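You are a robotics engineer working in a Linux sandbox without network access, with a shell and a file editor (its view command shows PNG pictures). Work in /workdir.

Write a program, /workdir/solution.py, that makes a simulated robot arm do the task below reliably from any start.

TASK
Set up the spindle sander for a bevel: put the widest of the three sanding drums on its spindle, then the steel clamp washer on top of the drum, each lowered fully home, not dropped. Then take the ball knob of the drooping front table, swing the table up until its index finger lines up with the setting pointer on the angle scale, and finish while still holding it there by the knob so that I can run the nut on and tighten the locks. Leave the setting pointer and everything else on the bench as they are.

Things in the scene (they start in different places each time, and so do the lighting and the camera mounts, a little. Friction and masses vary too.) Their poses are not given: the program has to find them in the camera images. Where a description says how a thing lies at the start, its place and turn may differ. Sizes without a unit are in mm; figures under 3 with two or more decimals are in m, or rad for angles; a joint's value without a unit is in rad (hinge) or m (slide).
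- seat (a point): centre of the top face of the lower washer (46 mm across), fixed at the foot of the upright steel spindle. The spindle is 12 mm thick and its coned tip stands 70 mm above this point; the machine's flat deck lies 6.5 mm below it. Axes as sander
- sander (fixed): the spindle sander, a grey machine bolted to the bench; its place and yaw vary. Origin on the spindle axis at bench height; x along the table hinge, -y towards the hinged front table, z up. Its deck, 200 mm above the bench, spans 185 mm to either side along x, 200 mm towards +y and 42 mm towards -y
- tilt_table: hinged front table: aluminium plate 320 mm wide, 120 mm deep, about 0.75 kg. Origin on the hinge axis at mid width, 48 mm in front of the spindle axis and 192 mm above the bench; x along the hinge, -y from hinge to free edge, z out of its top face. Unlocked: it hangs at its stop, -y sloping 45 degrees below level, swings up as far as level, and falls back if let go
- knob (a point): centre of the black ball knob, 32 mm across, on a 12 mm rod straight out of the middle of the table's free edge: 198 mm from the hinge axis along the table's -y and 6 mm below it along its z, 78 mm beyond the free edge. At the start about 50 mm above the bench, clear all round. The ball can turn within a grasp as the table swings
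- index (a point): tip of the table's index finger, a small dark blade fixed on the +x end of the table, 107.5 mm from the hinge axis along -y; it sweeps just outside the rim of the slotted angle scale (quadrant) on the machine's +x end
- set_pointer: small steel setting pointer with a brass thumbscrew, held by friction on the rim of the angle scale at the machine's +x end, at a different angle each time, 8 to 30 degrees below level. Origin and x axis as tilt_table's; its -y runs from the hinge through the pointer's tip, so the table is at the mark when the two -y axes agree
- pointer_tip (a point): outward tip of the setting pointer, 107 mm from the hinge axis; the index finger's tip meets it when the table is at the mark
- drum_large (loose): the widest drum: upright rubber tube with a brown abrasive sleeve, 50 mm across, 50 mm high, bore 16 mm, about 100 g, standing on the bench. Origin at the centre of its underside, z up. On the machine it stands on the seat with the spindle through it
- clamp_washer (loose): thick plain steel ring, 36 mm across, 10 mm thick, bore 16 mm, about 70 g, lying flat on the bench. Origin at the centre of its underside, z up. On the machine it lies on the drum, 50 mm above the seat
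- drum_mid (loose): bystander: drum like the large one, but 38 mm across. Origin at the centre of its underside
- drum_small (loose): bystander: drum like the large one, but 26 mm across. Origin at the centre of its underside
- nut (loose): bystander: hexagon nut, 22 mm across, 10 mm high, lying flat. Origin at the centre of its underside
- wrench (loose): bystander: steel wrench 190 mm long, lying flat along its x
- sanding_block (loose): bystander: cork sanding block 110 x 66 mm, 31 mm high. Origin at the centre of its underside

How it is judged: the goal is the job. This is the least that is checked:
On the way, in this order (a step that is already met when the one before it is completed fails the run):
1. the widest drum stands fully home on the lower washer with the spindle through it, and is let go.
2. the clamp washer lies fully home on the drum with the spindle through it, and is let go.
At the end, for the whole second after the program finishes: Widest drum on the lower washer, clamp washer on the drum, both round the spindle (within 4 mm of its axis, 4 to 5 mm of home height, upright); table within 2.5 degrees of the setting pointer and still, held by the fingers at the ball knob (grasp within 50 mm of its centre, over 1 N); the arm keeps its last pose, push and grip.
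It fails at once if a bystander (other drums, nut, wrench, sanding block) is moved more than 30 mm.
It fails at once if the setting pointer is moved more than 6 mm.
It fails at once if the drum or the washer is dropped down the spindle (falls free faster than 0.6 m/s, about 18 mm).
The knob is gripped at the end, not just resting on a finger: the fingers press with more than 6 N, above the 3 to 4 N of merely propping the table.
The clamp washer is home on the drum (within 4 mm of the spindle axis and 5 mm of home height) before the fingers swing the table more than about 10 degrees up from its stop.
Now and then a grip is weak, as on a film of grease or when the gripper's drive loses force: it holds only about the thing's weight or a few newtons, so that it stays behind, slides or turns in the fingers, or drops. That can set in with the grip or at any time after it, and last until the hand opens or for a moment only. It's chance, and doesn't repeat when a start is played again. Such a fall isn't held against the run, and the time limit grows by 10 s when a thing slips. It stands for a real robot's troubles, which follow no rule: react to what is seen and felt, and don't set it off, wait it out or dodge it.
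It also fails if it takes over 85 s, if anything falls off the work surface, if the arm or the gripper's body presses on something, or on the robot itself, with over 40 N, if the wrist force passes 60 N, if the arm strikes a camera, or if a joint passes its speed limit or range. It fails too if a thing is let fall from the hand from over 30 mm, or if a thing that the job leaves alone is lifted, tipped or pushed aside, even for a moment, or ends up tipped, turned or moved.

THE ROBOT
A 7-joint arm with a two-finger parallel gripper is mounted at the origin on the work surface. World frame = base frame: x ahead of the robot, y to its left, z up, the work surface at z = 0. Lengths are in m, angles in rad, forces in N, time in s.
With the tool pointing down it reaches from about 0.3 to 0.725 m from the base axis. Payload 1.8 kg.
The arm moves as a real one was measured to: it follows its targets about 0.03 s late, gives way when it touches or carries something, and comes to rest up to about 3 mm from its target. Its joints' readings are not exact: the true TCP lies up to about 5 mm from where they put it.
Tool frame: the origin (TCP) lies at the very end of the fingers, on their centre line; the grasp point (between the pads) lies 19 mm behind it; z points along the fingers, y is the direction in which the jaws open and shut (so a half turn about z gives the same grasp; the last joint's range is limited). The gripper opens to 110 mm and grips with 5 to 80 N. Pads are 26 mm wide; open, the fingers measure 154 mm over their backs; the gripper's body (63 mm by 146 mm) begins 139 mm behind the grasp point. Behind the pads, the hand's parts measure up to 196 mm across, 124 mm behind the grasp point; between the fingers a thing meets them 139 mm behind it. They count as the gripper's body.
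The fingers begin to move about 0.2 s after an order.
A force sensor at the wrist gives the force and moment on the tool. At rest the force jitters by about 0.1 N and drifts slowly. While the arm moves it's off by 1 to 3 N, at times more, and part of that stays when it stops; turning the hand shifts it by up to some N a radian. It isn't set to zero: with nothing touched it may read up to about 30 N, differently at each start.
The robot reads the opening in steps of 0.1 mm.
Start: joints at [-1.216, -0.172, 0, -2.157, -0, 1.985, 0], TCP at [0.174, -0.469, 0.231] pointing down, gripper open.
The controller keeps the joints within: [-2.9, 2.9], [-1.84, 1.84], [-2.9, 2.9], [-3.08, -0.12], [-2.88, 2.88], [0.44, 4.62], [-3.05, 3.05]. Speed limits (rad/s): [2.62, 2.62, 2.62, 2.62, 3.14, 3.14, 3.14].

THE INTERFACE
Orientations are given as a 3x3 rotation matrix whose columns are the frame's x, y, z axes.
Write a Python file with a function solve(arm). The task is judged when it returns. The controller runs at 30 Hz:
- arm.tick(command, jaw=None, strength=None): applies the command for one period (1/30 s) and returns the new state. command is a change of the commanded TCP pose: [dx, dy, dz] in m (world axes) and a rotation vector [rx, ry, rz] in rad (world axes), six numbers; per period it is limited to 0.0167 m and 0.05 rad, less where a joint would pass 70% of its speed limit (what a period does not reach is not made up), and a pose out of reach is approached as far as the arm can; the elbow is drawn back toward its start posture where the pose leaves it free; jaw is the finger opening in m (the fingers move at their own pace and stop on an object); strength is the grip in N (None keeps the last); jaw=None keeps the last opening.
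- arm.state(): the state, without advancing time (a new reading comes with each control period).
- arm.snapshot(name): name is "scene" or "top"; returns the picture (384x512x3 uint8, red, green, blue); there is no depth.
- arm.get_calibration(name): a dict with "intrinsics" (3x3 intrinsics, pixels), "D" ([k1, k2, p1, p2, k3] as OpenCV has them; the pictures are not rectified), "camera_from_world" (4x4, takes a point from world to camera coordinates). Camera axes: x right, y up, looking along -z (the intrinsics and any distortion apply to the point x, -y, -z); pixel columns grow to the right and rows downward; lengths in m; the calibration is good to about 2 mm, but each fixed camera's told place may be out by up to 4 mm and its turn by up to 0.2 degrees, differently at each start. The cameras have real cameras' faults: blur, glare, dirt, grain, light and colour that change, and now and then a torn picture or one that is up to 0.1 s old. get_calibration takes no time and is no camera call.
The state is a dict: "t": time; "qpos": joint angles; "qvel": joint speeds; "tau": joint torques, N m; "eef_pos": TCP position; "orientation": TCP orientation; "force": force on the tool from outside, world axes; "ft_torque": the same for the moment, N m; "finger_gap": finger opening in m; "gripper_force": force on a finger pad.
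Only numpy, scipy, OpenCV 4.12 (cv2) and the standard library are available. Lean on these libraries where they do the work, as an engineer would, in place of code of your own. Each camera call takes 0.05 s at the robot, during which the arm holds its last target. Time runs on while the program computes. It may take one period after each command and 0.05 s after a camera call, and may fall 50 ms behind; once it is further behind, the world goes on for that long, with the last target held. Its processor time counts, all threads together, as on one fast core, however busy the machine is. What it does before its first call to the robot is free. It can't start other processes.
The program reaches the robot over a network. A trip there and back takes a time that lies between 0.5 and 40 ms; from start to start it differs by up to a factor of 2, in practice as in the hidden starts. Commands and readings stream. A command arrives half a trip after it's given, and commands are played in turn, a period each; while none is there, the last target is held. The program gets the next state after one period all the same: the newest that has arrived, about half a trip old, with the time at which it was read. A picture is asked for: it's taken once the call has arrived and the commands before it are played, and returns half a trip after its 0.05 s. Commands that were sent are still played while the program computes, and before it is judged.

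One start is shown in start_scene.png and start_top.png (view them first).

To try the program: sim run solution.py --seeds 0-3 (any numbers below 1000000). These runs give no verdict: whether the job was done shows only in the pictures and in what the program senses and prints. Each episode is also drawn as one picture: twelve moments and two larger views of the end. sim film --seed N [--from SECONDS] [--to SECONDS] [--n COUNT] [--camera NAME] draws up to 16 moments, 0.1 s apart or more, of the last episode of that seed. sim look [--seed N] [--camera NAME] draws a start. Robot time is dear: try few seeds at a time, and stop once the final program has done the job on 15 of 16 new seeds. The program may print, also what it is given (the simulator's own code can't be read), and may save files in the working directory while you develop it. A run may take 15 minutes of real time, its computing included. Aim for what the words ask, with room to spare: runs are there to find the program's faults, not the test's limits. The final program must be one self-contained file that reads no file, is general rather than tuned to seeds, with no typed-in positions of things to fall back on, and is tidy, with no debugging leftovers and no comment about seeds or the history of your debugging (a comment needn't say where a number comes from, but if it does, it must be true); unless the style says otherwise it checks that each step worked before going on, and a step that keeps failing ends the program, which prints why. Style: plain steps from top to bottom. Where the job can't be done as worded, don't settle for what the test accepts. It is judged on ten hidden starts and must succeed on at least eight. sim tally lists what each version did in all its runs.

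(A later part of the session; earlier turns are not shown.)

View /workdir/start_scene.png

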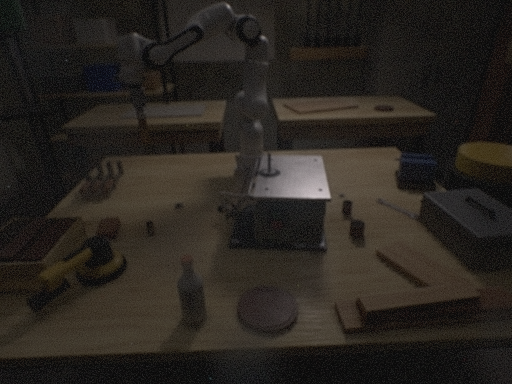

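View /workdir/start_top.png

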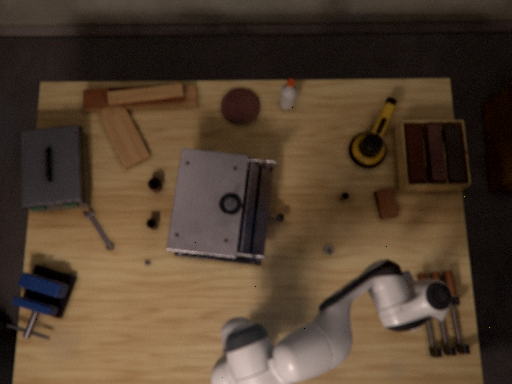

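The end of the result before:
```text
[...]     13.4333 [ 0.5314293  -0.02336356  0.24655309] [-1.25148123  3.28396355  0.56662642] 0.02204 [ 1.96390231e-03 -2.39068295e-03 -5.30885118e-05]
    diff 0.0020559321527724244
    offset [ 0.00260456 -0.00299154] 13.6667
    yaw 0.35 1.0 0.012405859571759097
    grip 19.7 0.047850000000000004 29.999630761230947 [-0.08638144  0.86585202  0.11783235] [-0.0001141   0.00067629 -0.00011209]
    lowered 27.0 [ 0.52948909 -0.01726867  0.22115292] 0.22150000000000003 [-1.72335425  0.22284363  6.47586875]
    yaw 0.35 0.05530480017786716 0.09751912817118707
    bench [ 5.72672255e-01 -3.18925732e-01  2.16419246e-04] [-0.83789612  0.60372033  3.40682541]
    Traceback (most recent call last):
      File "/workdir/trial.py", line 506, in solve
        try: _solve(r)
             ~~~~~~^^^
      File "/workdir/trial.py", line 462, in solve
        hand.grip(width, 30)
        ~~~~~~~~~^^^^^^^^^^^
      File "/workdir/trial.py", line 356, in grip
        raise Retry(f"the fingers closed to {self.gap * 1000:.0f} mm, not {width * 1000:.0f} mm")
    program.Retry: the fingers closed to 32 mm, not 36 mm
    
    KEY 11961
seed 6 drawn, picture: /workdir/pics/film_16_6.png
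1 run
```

View /workdir/pics/film_16_6.png

```bash
cd /workdir/dev; cat > lg.py <<'E'
import pickle,sys,numpy as np
np.set_printoptions(precision=1,suppress=True,linewidth=200)
d=pickle.load(open(f'/workdir/data/r{sys.argv[1]}.pkl','rb'));a,b=map(float,sys.argv[2:4]);n=int(sys.argv[4]) if len(sys.argv)>4 else 1
p=d['log'][0][3]['eef_pos'].copy();f0=None
for i,(c,j,st,s) in enumerate(d['log']):
    p+=c[:3]
    if a<=s['t']<=b:
        if f0 is None:f0=s['force'];m0=s['ft_torque']
        if i%n==0:print('%.2f'%s['t'],s['eef_pos']*1e3,(p-s['eef_pos'])*1e3,s['force']-f0,(s['ft_torque']-m0)*100,'%.1f %.1f'%(s['finger_gap']*1e3,s['gripper_force']),j and round(j*1e3),st)
E
python3 lg.py 6 5.9 8.7 2; echo;  python3 lg.py 6 18.7 19.8 2; echo; python3 lg.py 6 24 27.5 2; echo; python3 lg.py 6 32.4 35 2
```

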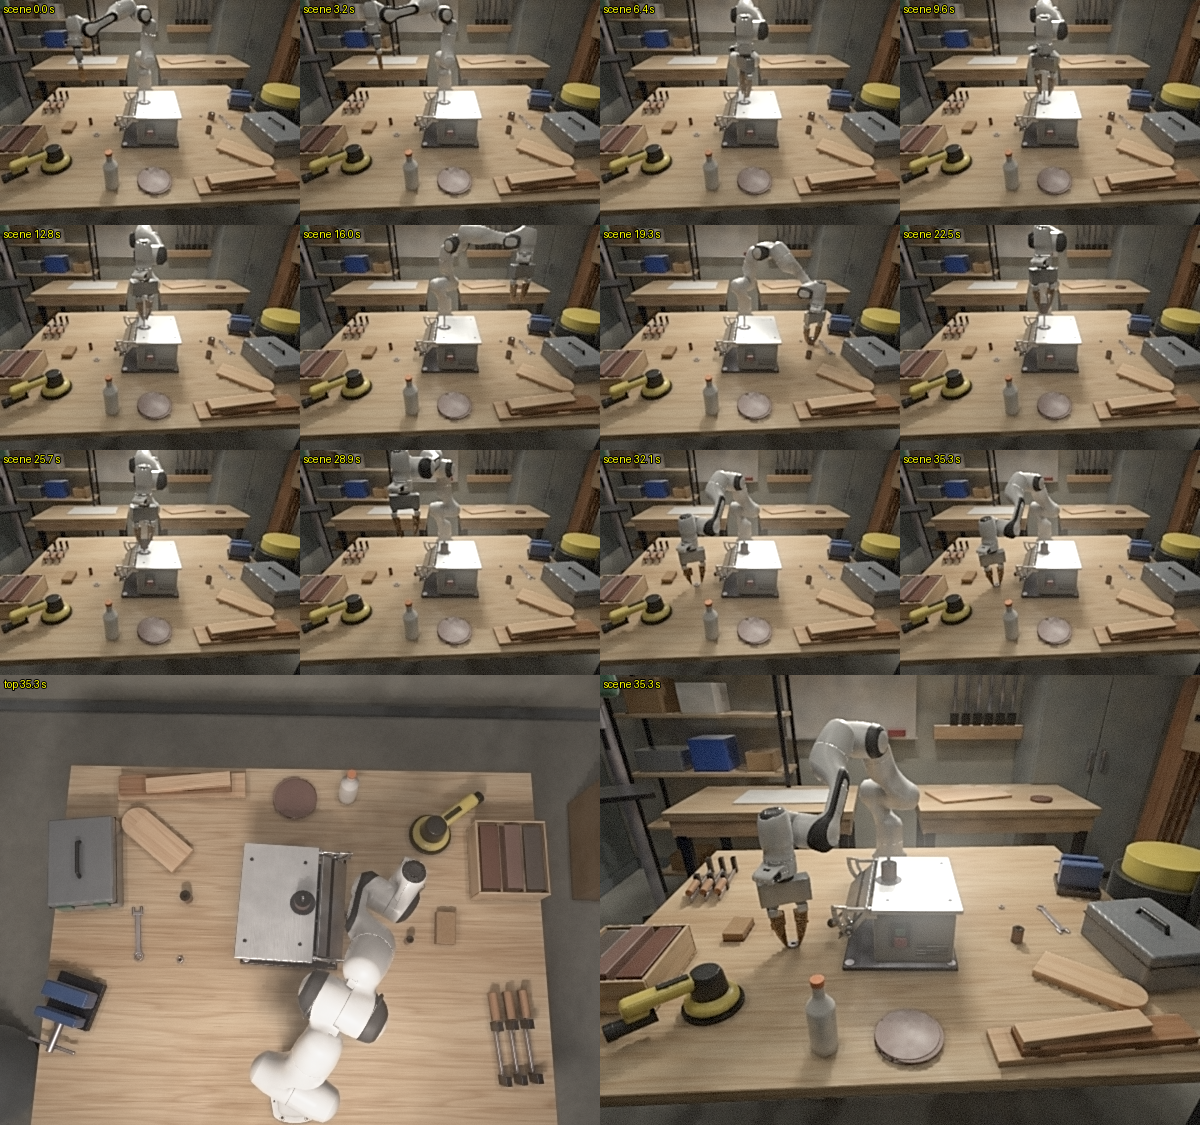

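```text
5.93 [527.9 -14.6 247.3] [-0.2  0.3 -0.8] [-0.1 -0.   0.1] [-1.1 -0.5  0.3] 56.0 0.0 None None
6.00 [527.8 -14.9 247. ] [-0.1  0.5 -0.5] [ 0.1 -0.2 -0. ] [-2.4 -4.7  0.1] 56.0 0.0 None None
6.07 [527.9 -14.9 246.8] [ 1.7  1.3 -0.4] [-0.6 -0.7  0.2] [-7.3  2.5 -0.7] 56.0 0.0 None None
6.13 [529.1 -14.3 246.8] [ 2.3  1.3 -0.4] [-0.6 -0.4  0.4] [-5.7  4.2  0.1] 56.0 0.0 None None
6.20 [531.4 -13.  246.8] [ 1.9  0.7 -0.3] [-0.8  0.2  0.6] [-1.1 -0.9  0.1] 56.0 0.0 None None
6.27 [534.  -11.9 246.7] [ 1.2  0.3 -0.2] [-0.1  0.1  0.9] [-0.  -3.4  0.6] 56.0 0.0 None None
6.33 [536.2 -11.4 246.4] [0.9 0.5 0.1] [-0.2 -0.  -0. ] [-1.6 -3.3  0.1] 56.0 0.0 None None
6.40 [538.1 -11.  246.2] [0.8 0.9 0.2] [-0.5 -0.1  0. ] [-5.1 -1.9  0.7] 56.0 0.0 None None
6.47 [540.1 -10.5 246.3] [0.7 1.  0.1] [-0.2 -0.6 -0.1] [-4.5 -0.8  0.4] 56.0 0.0 None None
6.53 [542.1  -9.7 246.5] [ 0.5  0.9 -0. ] [-0.5 -0.5  0. ] [-4.   0.3  0.9] 56.0 0.0 None None
6.60 [544.1  -8.8 246.5] [0.5 0.7 0. ] [-0.3 -0.8 -0.1] [-1.3 -1.7  0.2] 56.0 0.0 None None
6.67 [545.9  -8.  246.3] [0.5 0.6 0.1] [-0.3 -0.4  0.1] [-1.8 -0.5  1.3] 56.0 0.0 None None
6.73 [547.8  -7.4 246.3] [0.5 0.7 0.2] [0.1 0.1 0.2] [-3.3 -0.9  0. ] 56.0 0.0 None None
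6.80 [549.7  -6.8 246.3] [0.5 0.8 0.2] [ 0.1 -0.2  0.6] [-2.7 -1.1  0.6] 56.0 0.0 None None
6.87 [550.4  -6.6 246.1] [1.6 1.2 0.4] [-1.9 -1.2  0.5] [-25.7  65.   -0.6] 56.0 1.0 None None
6.93 [550.8  -6.4 246.1] [3.1 1.8 0.4] [-3.8 -1.4  1. ] [-43.3 122.7  -1.6] 56.0 2.0 None None
7.00 [550.8  -6.4 246. ] [3.2 1.8 0.5] [-3.9 -1.5  0.6] [-44.6 124.7  -0.8] 56.1 2.0 None None
7.07 [550.8  -6.5 245.9] [3.1 1.9 0.5] [-4.4 -1.3  0.8] [-39.3 135.3  -2.2] 56.1 2.0 None None
7.13 [550.8  -6.5 246. ] [3.1 1.8 0.5] [-4.3 -1.4  0.6] [-40.3 132.5  -1.7] 56.1 2.1 22 None
7.20 [550.6  -6.6 246. ] [0.4 1.  0.3] [-2.7 -0.7  0.5] [-19.9  99.9  -1.6] 56.1 1.6 None None
7.27 [548.9  -7.9 245.9] [-5.3 -0.3 -0. ] [1.8 0.9 0.1] [  9.8 -27.4  -0. ] 56.0 0.0 None None
7.33 [542.9 -10.8 245.6] [-7.8 -0.3 -0.3] [1.7 0.6 1.2] [  5.2 -29.5   0.5] 51.2 0.0 None None
7.40 [533.  -14.4 245.5] [-3.3  1.5 -0.5] [-0.4  0.1  0.8] [-8.   9.7 -0.5] 32.0 0.0 None None
7.47 [526.2 -16.9 246.4] [ 2.7  3.7 -1.4] [-2.5 -2.3  0.2] [-18.6  35.2  -0.2] 24.5 0.0 None None
7.53 [525.7 -16.3 247.4] [ 3.2  3.2 -2.5] [-0.8 -1.1  0.8] [-7.9  1.4 -0.4] 22.6 0.0 None None
7.60 [527.5 -14.5 246.6] [ 1.4  1.3 -1.7] [-0.3 -0.1  0.4] [ 6.2 -4.9 -0.1] 22.2 0.0 None None
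7.67 [528.4 -13.6 244.8] [0.5 0.4 0.1] [ 0.7  0.4 -0.2] [ 6.2 -6.5  0.8] 22.0 0.0 None None
7.73 [528.7 -14.1 243.8] [0.2 0.9 1.1] [ 0.4 -0.4 -0.2] [-1.6 -4.8  0.4] 22.0 0.0 None None
7.80 [528.9 -14.7 244.2] [-0.   1.6  0.8] [-0.3 -0.7  0.2] [-7.8 -1.   0.3] 22.0 0.0 None None
7.87 [529.4 -14.6 244.7] [-0.5  1.4  0.2] [-0.1 -0.5  0.8] [-5.1 -3.6 -0.2] 22.0 0.0 None None
7.93 [529.5 -14.  244.9] [-0.6  0.9  0. ] [-0.1 -0.3  0.2] [-1.1  0.4  0.2] 22.0 0.0 None None
8.00 [529.5 -13.7 244.9] [-1.8  0.1 -0. ] [ 0.2 -0.   0.2] [ 3.  -4.5  1.2] 22.0 0.0 None None
8.07 [528.9 -14.3 245. ] [-2.5  0.2 -0.1] [ 0.1 -0.5 -0.2] [ 0.5 -6.6  0.2] 22.0 0.0 None None
8.13 [527.5 -15.2 245. ] [-2.3  0.6 -0.1] [-0.1 -0.5  0.3] [-4.3 -3.5  1.2] 22.0 0.0 None None
8.20 [525.8 -15.8 245.1] [-1.9  0.8 -0.2] [-0.1 -0.6  0.1] [-4.7 -0.8 -0.3] 22.0 0.0 None None
8.27 [524.2 -16.1 245.3] [-1.6  0.7 -0.3] [ 0.3 -0.2 -0.3] [-3.3 -7.2 -0.6] 22.0 0.1 None None
8.33 [523.7 -16.3 245.5] [-2.3  0.4 -0.6] [ 2.1  0.3 -0.9] [ 14.  -76.4  -0.9] 22.0 1.1 None None
8.40 [523.5 -16.4 245.3] [-3.4  0.  -0.3] [ 3.1  0.9 -0.7] [  31.  -104.7    1.3] 22.0 1.6 None None
8.47 [523.6 -16.4 245.3] [-3.4  0.  -0.3] [ 3.   0.9 -0.7] [  34.9 -104.7    0.5] 22.0 1.7 None None
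8.53 [523.5 -16.4 245.4] [-3.4 -0.  -0.4] [ 3.3  0.6 -0.9] [  21.5 -111.8    0.6] 22.0 1.7 None None
8.60 [523.5 -16.4 245.4] [-3.4 -0.  -0.4] [ 3.4  0.7 -0.9] [  25.9 -114.9    0.3] 22.0 1.7 56 None
8.67 [523.6 -16.3 245.4] [-1.5  0.6 -0.4] [ 2.9 -0.1 -0.8] [  5.2 -97.1  -0.3] 22.0 1.4 None None

18.73 [405.6 456.5  14.8] [-1.   0.8  0.2] [ 0.1 -0.1  0.1] [-0.7  1.  -0.7] 68.0 0.0 None None
18.80 [405.6 456.5  14.8] [-1.1  0.8  0.2] [-0.   0.1  0.1] [-0.4  1.3  0.3] 68.0 0.0 None None
18.87 [405.6 456.5  14.9] [-1.1  0.8  0.2] [-0.1 -0.  -0. ] [-1.6  1.1 -0.7] 68.0 0.0 None None
18.93 [405.6 456.5  14.9] [-1.1  0.8  0.2] [-0.  -0.1 -0.1] [ 0.4  0.9 -0.2] 68.0 0.0 None None
19.00 [405.6 456.5  14.8] [-1.1  0.8  0.2] [-0.1 -0.1 -0. ] [-0.2  1.2 -0.2] 68.0 0.0 66 10
19.07 [405.6 456.4  14.8] [-1.   0.8  0.2] [ 0. -0.  0.] [-0.1  0.5 -0.1] 68.0 0.0 62 10
19.13 [405.6 456.5  14.8] [-1.   0.8  0.2] [ 0.  -0.   0.1] [0.1 1.1 0.2] 68.0 0.0 58 10
19.20 [405.5 456.4  14.8] [-1.   0.8  0.2] [-0. -0.  0.] [-0.9  0.   0.4] 67.0 0.0 54 10
19.27 [405.6 456.5  14.9] [-1.   0.8  0.2] [-0.  0. -0.] [ 0.3 -0.3  0.3] 63.8 0.0 50 10
19.33 [405.6 456.4  14.8] [-1.   0.9  0.2] [ 0.1  0.1 -0.1] [-0.9  0.  -0.3] 59.9 0.0 46 10
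19.40 [405.4 456.6  14.9] [-0.8  0.7  0.2] [-0.2  0.3 -0.1] [13.1  5.6  0. ] 56.0 0.2 None None
19.47 [405.1 456.8  14.9] [-0.6  0.4  0.1] [-0.1  0.5 -0. ] [11.5  3.4 -0.3] 51.9 0.1 None None
19.53 [405.2 456.8  14.9] [-0.6  0.5  0.1] [-0.4  0.5  0.5] [17.6 16.6  0.2] 48.1 22.0 None None
19.60 [405.2 456.7  14.9] [-0.6  0.6  0.2] [-0.2  0.4  0.3] [13.6 10.7  0.4] 47.9 30.0 None None
19.67 [405.1 456.7  14.9] [-0.6  0.6  0.2] [-0.2  0.4  0. ] [16.4  9.2  0.2] 47.9 30.0 None None
19.73 [405.2 456.7  14.9] [-0.6  0.6  0.8] [ 0.1  0.1 -1. ] [3.4 3.1 0.5] 47.9 30.0 None None
19.80 [405.5 456.6  15.9] [-1.   0.7  5.6] [ 0.7  0.1 -3.3] [ 1.3  0.4 -0.3] 47.9 30.0 None None

24.00 [530.1 -17.3 299.3] [ 0.4  1.7 -0.4] [0. 0. 0.] [0. 0. 0.] 47.9 30.0 None None
24.07 [529.9 -17.3 298.6] [ 0.6  1.7 -1. ] [ 0.2 -0.1  0.8] [-1.1 -4.2 -0.5] 47.9 30.0 None None
24.13 [529.4 -17.3 297.1] [ 1.2  1.7 -0.9] [ 0.1 -0.3  0.3] [0.2 0.9 0.1] 47.9 30.0 None None
24.20 [529.2 -17.3 295.4] [ 1.3  1.7 -0.5] [-0.2 -0.3 -0.1] [-0.4 -1.  -0.8] 47.9 30.0 None None
24.27 [529.5 -17.3 294. ] [ 1.1  1.7 -0.4] [ 0.1 -0.2 -0.2] [-0.4 -4.7  0.1] 47.9 30.0 None None
24.33 [529.5 -17.3 292.7] [ 1.1  1.7 -0.4] [-0.1 -0.3  0.2] [ 0.7 -3.5  0.3] 47.9 30.0 None None
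24.40 [529.4 -17.3 291.5] [ 1.2  1.7 -0.6] [ 0.1 -0.1  0.3] [-0.4 -1.9  0.3] 47.9 30.0 None None
24.47 [529.3 -17.3 290.2] [ 1.2  1.7 -0.7] [-0.3 -0.2 -0.1] [-0.3 -2.  -0. ] 47.9 30.0 None None
24.53 [529.3 -17.3 288.9] [ 1.2  1.7 -0.7] [-0.2 -0.2  0.3] [ 0.2 -2.3 -0.4] 47.9 30.0 None None
24.60 [529.4 -17.3 287.5] [ 1.2  1.7 -0.6] [0.1 0.1 0.2] [ 0.4 -1.5  0. ] 47.9 30.0 None None
24.67 [529.4 -17.3 286.1] [ 1.2  1.7 -0.6] [-0.2  0.3 -0.1] [-0.6 -3.3  0.2] 47.9 30.0 None None
24.73 [529.4 -17.3 284.8] [ 1.2  1.7 -0.6] [-0.5 -0.2  0.3] [ 0.7 -2.2 -0.4] 47.9 30.0 None None
24.80 [529.4 -17.3 283.5] [ 1.2  1.7 -0.6] [-0.6 -0.4  0.1] [ 0.3 -2.1 -0.3] 47.9 30.0 None None
24.87 [529.4 -17.3 282.2] [ 1.2  1.7 -0.6] [-0.  -0.1 -0.1] [-0.9 -2.   0.8] 47.9 30.0 None None
24.93 [529.4 -17.3 280.8] [ 1.2  1.7 -0.6] [ 0.4 -0.5  0.2] [ 0.2 -2.3 -0. ] 47.9 30.0 None None
25.00 [529.4 -17.3 279.5] [ 1.2  1.7 -0.6] [ 0.2 -0.5  0. ] [ 0.1 -2.3 -0.2] 47.9 30.0 None None
25.07 [529.3 -17.3 277.7] [ 1.2  1.7 -2.2] [0.3 0.3 0.7] [-0.6 -3.  -0.5] 47.9 30.0 None None
25.13 [529.2 -17.3 274.7] [ 1.3  1.7 -2.5] [0.4 0.4 1. ] [ 1.  -1.2 -1.3] 47.9 30.0 None None
25.20 [529.2 -17.3 270.7] [ 1.4  1.7 -1.8] [0.2 0.7 0.3] [ 0.1 -1.7 -0.1] 47.9 30.0 None None
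25.27 [529.3 -17.3 266.6] [ 1.3  1.7 -1. ] [ 0.4 -0.6 -0. ] [-0.2 -2.9 -0.6] 47.9 30.0 None None
25.33 [529.4 -17.3 263.1] [ 1.1  1.7 -0.9] [-0.  -0.5  0.7] [ 0.  -3.8 -1.1] 47.9 30.0 None None
25.40 [529.5 -17.3 260. ] [ 1.1  1.7 -1.1] [ 0.1 -0.2 -0.1] [ 0.1 -3.2 -0.4] 47.9 30.0 None None
25.47 [529.4 -17.3 257.1] [ 1.2  1.7 -1.5] [ 0.3 -0.1  0.5] [ 0.1 -2.3  0.2] 47.9 30.0 None None
25.53 [529.3 -17.3 253.9] [ 1.3  1.7 -1.7] [ 0.7 -0.7 -0.2] [-0.2 -2.3  0.5] 47.9 30.0 None None
25.60 [529.2 -17.3 250.4] [ 1.4  1.7 -1.6] [-0.3 -0.9 -0. ] [ 0.9 -1.7  0.7] 47.9 30.0 None None
25.67 [529.3 -17.3 246.9] [ 1.3  1.7 -1.4] [ 0.1 -0.6 -0.3] [-0.4 -2.5 -0.4] 47.9 30.0 None None
25.73 [529.3 -17.3 243.5] [ 1.2  1.7 -1.3] [-0.3  0.2 -0.1] [ 0.5 -2.3 -0.7] 47.9 30.0 None None
25.80 [529.3 -17.3 240.2] [ 1.2  1.7 -1.3] [0.5 0.3 0.3] [ 0.2 -2.4  0.3] 47.9 30.0 None None
25.87 [529.3 -17.2 237. ] [ 1.2  1.7 -1.4] [ 0.1 -0.4  0.2] [-0.5 -2.4 -0.4] 47.9 30.0 None None
25.93 [529.3 -17.3 233.7] [ 1.3  1.7 -1.5] [ 0.1 -0.4 -0.3] [ 0.5 -1.5 -0.3] 47.9 30.0 None None
26.00 [529.3 -17.3 230.4] [ 1.3  1.7 -0.6] [-0.  -0.5 -0.1] [ 1.1 -2.7 -0.3] 47.9 30.0 None None
26.07 [529.4 -17.3 228.1] [1.2 1.7 0.5] [-0.4 -0.2 -0.2] [ 0.4 -2.2 -0. ] 47.9 30.0 None None
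26.13 [529.5 -17.3 227. ] [1.1 1.7 0.2] [-0.1 -0.1 -0.1] [ 0.1 -3.7 -0.4] 47.9 30.0 None None
26.20 [529.6 -17.3 226.5] [ 1.   1.7 -0.6] [0.2 0.  0.3] [ 0.4 -3.5  0.2] 47.9 30.0 None None
26.27 [529.4 -17.2 225.7] [ 1.1  1.6 -1.2] [ 0.4 -0.5  0.3] [-0.6 -2.4 -0.1] 47.9 30.0 None None
26.33 [529.2 -17.3 224.3] [ 1.3  1.7 -1.1] [-0.1  0.2 -0.4] [-1.4 -1.3 -0.3] 47.9 30.0 None None
26.40 [529.2 -17.3 222.6] [ 1.4  1.7 -0.7] [-0.2  0.1 -0.5] [-0.8 -2.   0.1] 47.9 30.0 None None
26.47 [529.3 -17.3 221.2] [ 1.3  1.7 -0.7] [-4.2  0.   9.7] [ -0.7 133.8  -1.5] 47.9 30.0 None None
26.53 [529.6 -17.2 221.4] [ 1.   1.6 -0.8] [-0.2 -0.1  1.6] [-1.3  9.4 -1. ] 47.9 30.0 None None
26.60 [529.6 -17.3 221.3] [ 1.   1.7 -0.8] [-1.2 -0.2  3. ] [-2.6 37.2 -0.8] 47.9 30.0 None None
26.67 [529.6 -17.3 221.3] [ 1.   1.7 -0.8] [-1.2 -0.   2.9] [ 3.3 35.  -1.1] 47.9 30.0 None None
26.73 [529.5 -17.3 221.3] [ 1.   1.7 -2.1] [-1.2 -0.1  4.1] [ 0.5 33.3 -0.4] 47.9 30.0 None None
26.80 [529.5 -17.2 221.2] [ 1.   1.7 -3.3] [-1.7 -0.1  6.7] [-0.1 53.7 -1.7] 47.9 30.0 None None
26.87 [529.5 -17.3 221.1] [ 1.   1.7 -3.3] [-1.9 -0.1  6.9] [-0.5 58.1 -1. ] 47.9 30.0 None None
26.93 [529.5 -17.3 221.1] [ 1.   1.7 -3.3] [-1.8 -0.   6.7] [ 0.2 55.7 -1.4] 47.9 30.0 None None
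27.00 [529.5 -17.3 221.2] [ 1.   1.7 -3.3] [-1.8  0.   6.5] [-0.9 54.  -1.4] 47.9 30.0 None None
27.07 [529.5 -17.3 221.2] [ 0.8  1.7 -1.9] [-1.4 -0.   5.1] [ 1.6 40.3 -0.1] 47.9 30.0 None None
27.13 [529.5 -17.3 221.3] [0.5 1.6 0.4] [0.1 0.  1.3] [ 2.1 -2.9 -0.4] 47.9 30.0 None None
27.20 [529.5 -17.3 221.4] [0.4 1.6 0.7] [ 0.1 -0.1  0.5] [ 3.2 -9.3  0.8] 47.9 30.0 68 None
27.27 [529.5 -17.3 221.4] [0.4 1.6 0.8] [ 0.1 -0.1  0.5] [ 1.7 -9.7  0.1] 47.9 30.0 None None
27.33 [529.5 -17.3 221.4] [0.4 1.6 0.8] [ 0.3 -0.1  0.4] [ 3.1 -8.6  0.1] 47.9 30.0 None None
27.40 [529.5 -17.3 221.4] [0.4 1.6 0.7] [-0.3 -0.   0.9] [1.2 3.  0.2] 52.6 0.0 None None
27.47 [529.6 -17.3 221.6] [0.4 1.7 0.6] [-0.  -0.1  1.2] [-0.9 -1.6 -0.8] 64.1 0.0 None None

32.40 [ 572.4 -318.8   10. ] [ 0.5  0.2 -1.5] [0. 0. 0.] [0. 0. 0.] 53.9 0.0 None None
32.47 [ 572.4 -318.8    8.5] [ 0.5  0.2 -1.4] [ 0.1  0.6 -0.1] [-0.7  0.1  0.4] 53.9 0.0 None None
32.53 [ 572.4 -318.8    7.1] [ 0.5  0.3 -1.3] [ 0.1  0.2 -0.4] [ 0.5  0.7 -0.6] 53.9 0.0 None None
32.60 [ 572.4 -318.8    5.8] [ 0.5  0.3 -1.3] [-0.3  0.4 -0.3] [ 0.  -0.5 -0.3] 53.9 0.0 None None
32.67 [ 572.4 -318.8    4.5] [ 0.5  0.3 -1.4] [ 0.3  0.3 -0.6] [-0.8  0.3 -0.4] 53.9 0.0 None None
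32.73 [ 572.4 -318.8    3.2] [ 0.5  0.3 -1.4] [-0.3  0.5 -0.7] [-0.1  0.5 -0.2] 53.9 0.0 None None
32.80 [ 572.4 -318.8    1.9] [ 0.5  0.3 -1.5] [ 0.3  0.6 -1. ] [-0.  -0.2 -0. ] 53.9 0.0 None None
32.87 [ 572.4 -318.8    0.6] [ 0.5  0.3 -1.4] [-0.   0.9  0.1] [ 0.9  1.7 -0.7] 53.9 0.4 None None
32.93 [ 572.6 -318.9    0.1] [ 0.3  0.4 -1.6] [-1.7  1.7  4. ] [27.7 56.3 -2.5] 53.9 2.4 None None
33.00 [ 572.7 -318.9    0.2] [ 0.3  0.4 -1.7] [-1.2  1.3  2.6] [16.1 37.6 -2.9] 53.9 1.6 None None
33.07 [ 572.7 -318.9    0.2] [ 0.3  0.4 -1.8] [-1.1  0.8  2.8] [16.3 33.7 -3.2] 53.9 1.6 None None
33.13 [ 572.7 -318.9    0.2] [ 0.3  0.4 -0.6] [-1.2  1.   2.1] [18.1 34.9 -1.8] 53.9 1.4 None None
33.20 [ 572.9 -319.1    0.8] [0.  0.6 0.9] [-0.2  0.4 -0.4] [ 0.8 -0.5 -0.2] 53.9 0.0 None None
33.27 [ 573.2 -319.3    1.6] [-0.3  0.8  0.4] [ 0.   0.4 -0.1] [ 0.7  0.7 -1.1] 53.9 0.0 54 10
33.33 [ 573.5 -319.4    2.1] [-0.5  0.9 -0.1] [-0.2  0.2 -0.2] [-0.5 -1.3  0.1] 53.9 0.0 50 10
33.40 [ 573.5 -319.4    2.1] [-0.6  0.9 -0.1] [-0.2  0.3 -0.6] [ 1.8  1.1 -0.6] 53.9 0.0 46 10
33.47 [ 573.5 -319.4    2.1] [-0.5  0.9 -0.1] [-0.   0.2 -0.4] [ 0.1  0.8 -0.1] 53.9 0.0 42 10
33.53 [ 573.5 -319.4    2.1] [-0.5  0.9 -0.1] [ 0.   0.3 -0.5] [ 1.2 -0.1 -0.3] 51.5 0.0 38 10
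33.60 [ 573.5 -319.4    2.1] [-0.5  0.9 -0.1] [ 0.   0.1 -0.4] [ 0.4  0.6 -0.6] 47.9 0.0 34 10
33.67 [ 573.4 -319.4    2.1] [-0.5  0.9 -0.1] [ 0.   0.2 -0.4] [ 0.6  0.6 -0.3] 43.9 0.0 None None
33.73 [ 573.5 -319.4    2.1] [-0.5  0.9 -0.1] [ 0.   0.2 -0.5] [ 0.5 -0.   0.5] 39.9 0.0 None None
33.80 [ 573.4 -319.4    2.1] [-0.5  0.8 -0.1] [ 0.1  0.2 -0.5] [-3.4 -0.5 -0.5] 36.0 0.2 None None
33.87 [ 573.4 -319.4    2.1] [-0.5  0.9 -0.1] [ 0.   0.1 -0.2] [-0.9  1.5  0.2] 31.8 30.0 None None
33.93 [ 573.4 -319.4    2.1] [-0.5  0.9 -0.1] [-0.1  0.1 -0.1] [-0.4  1.2  0.6] 31.8 30.0 None None
```

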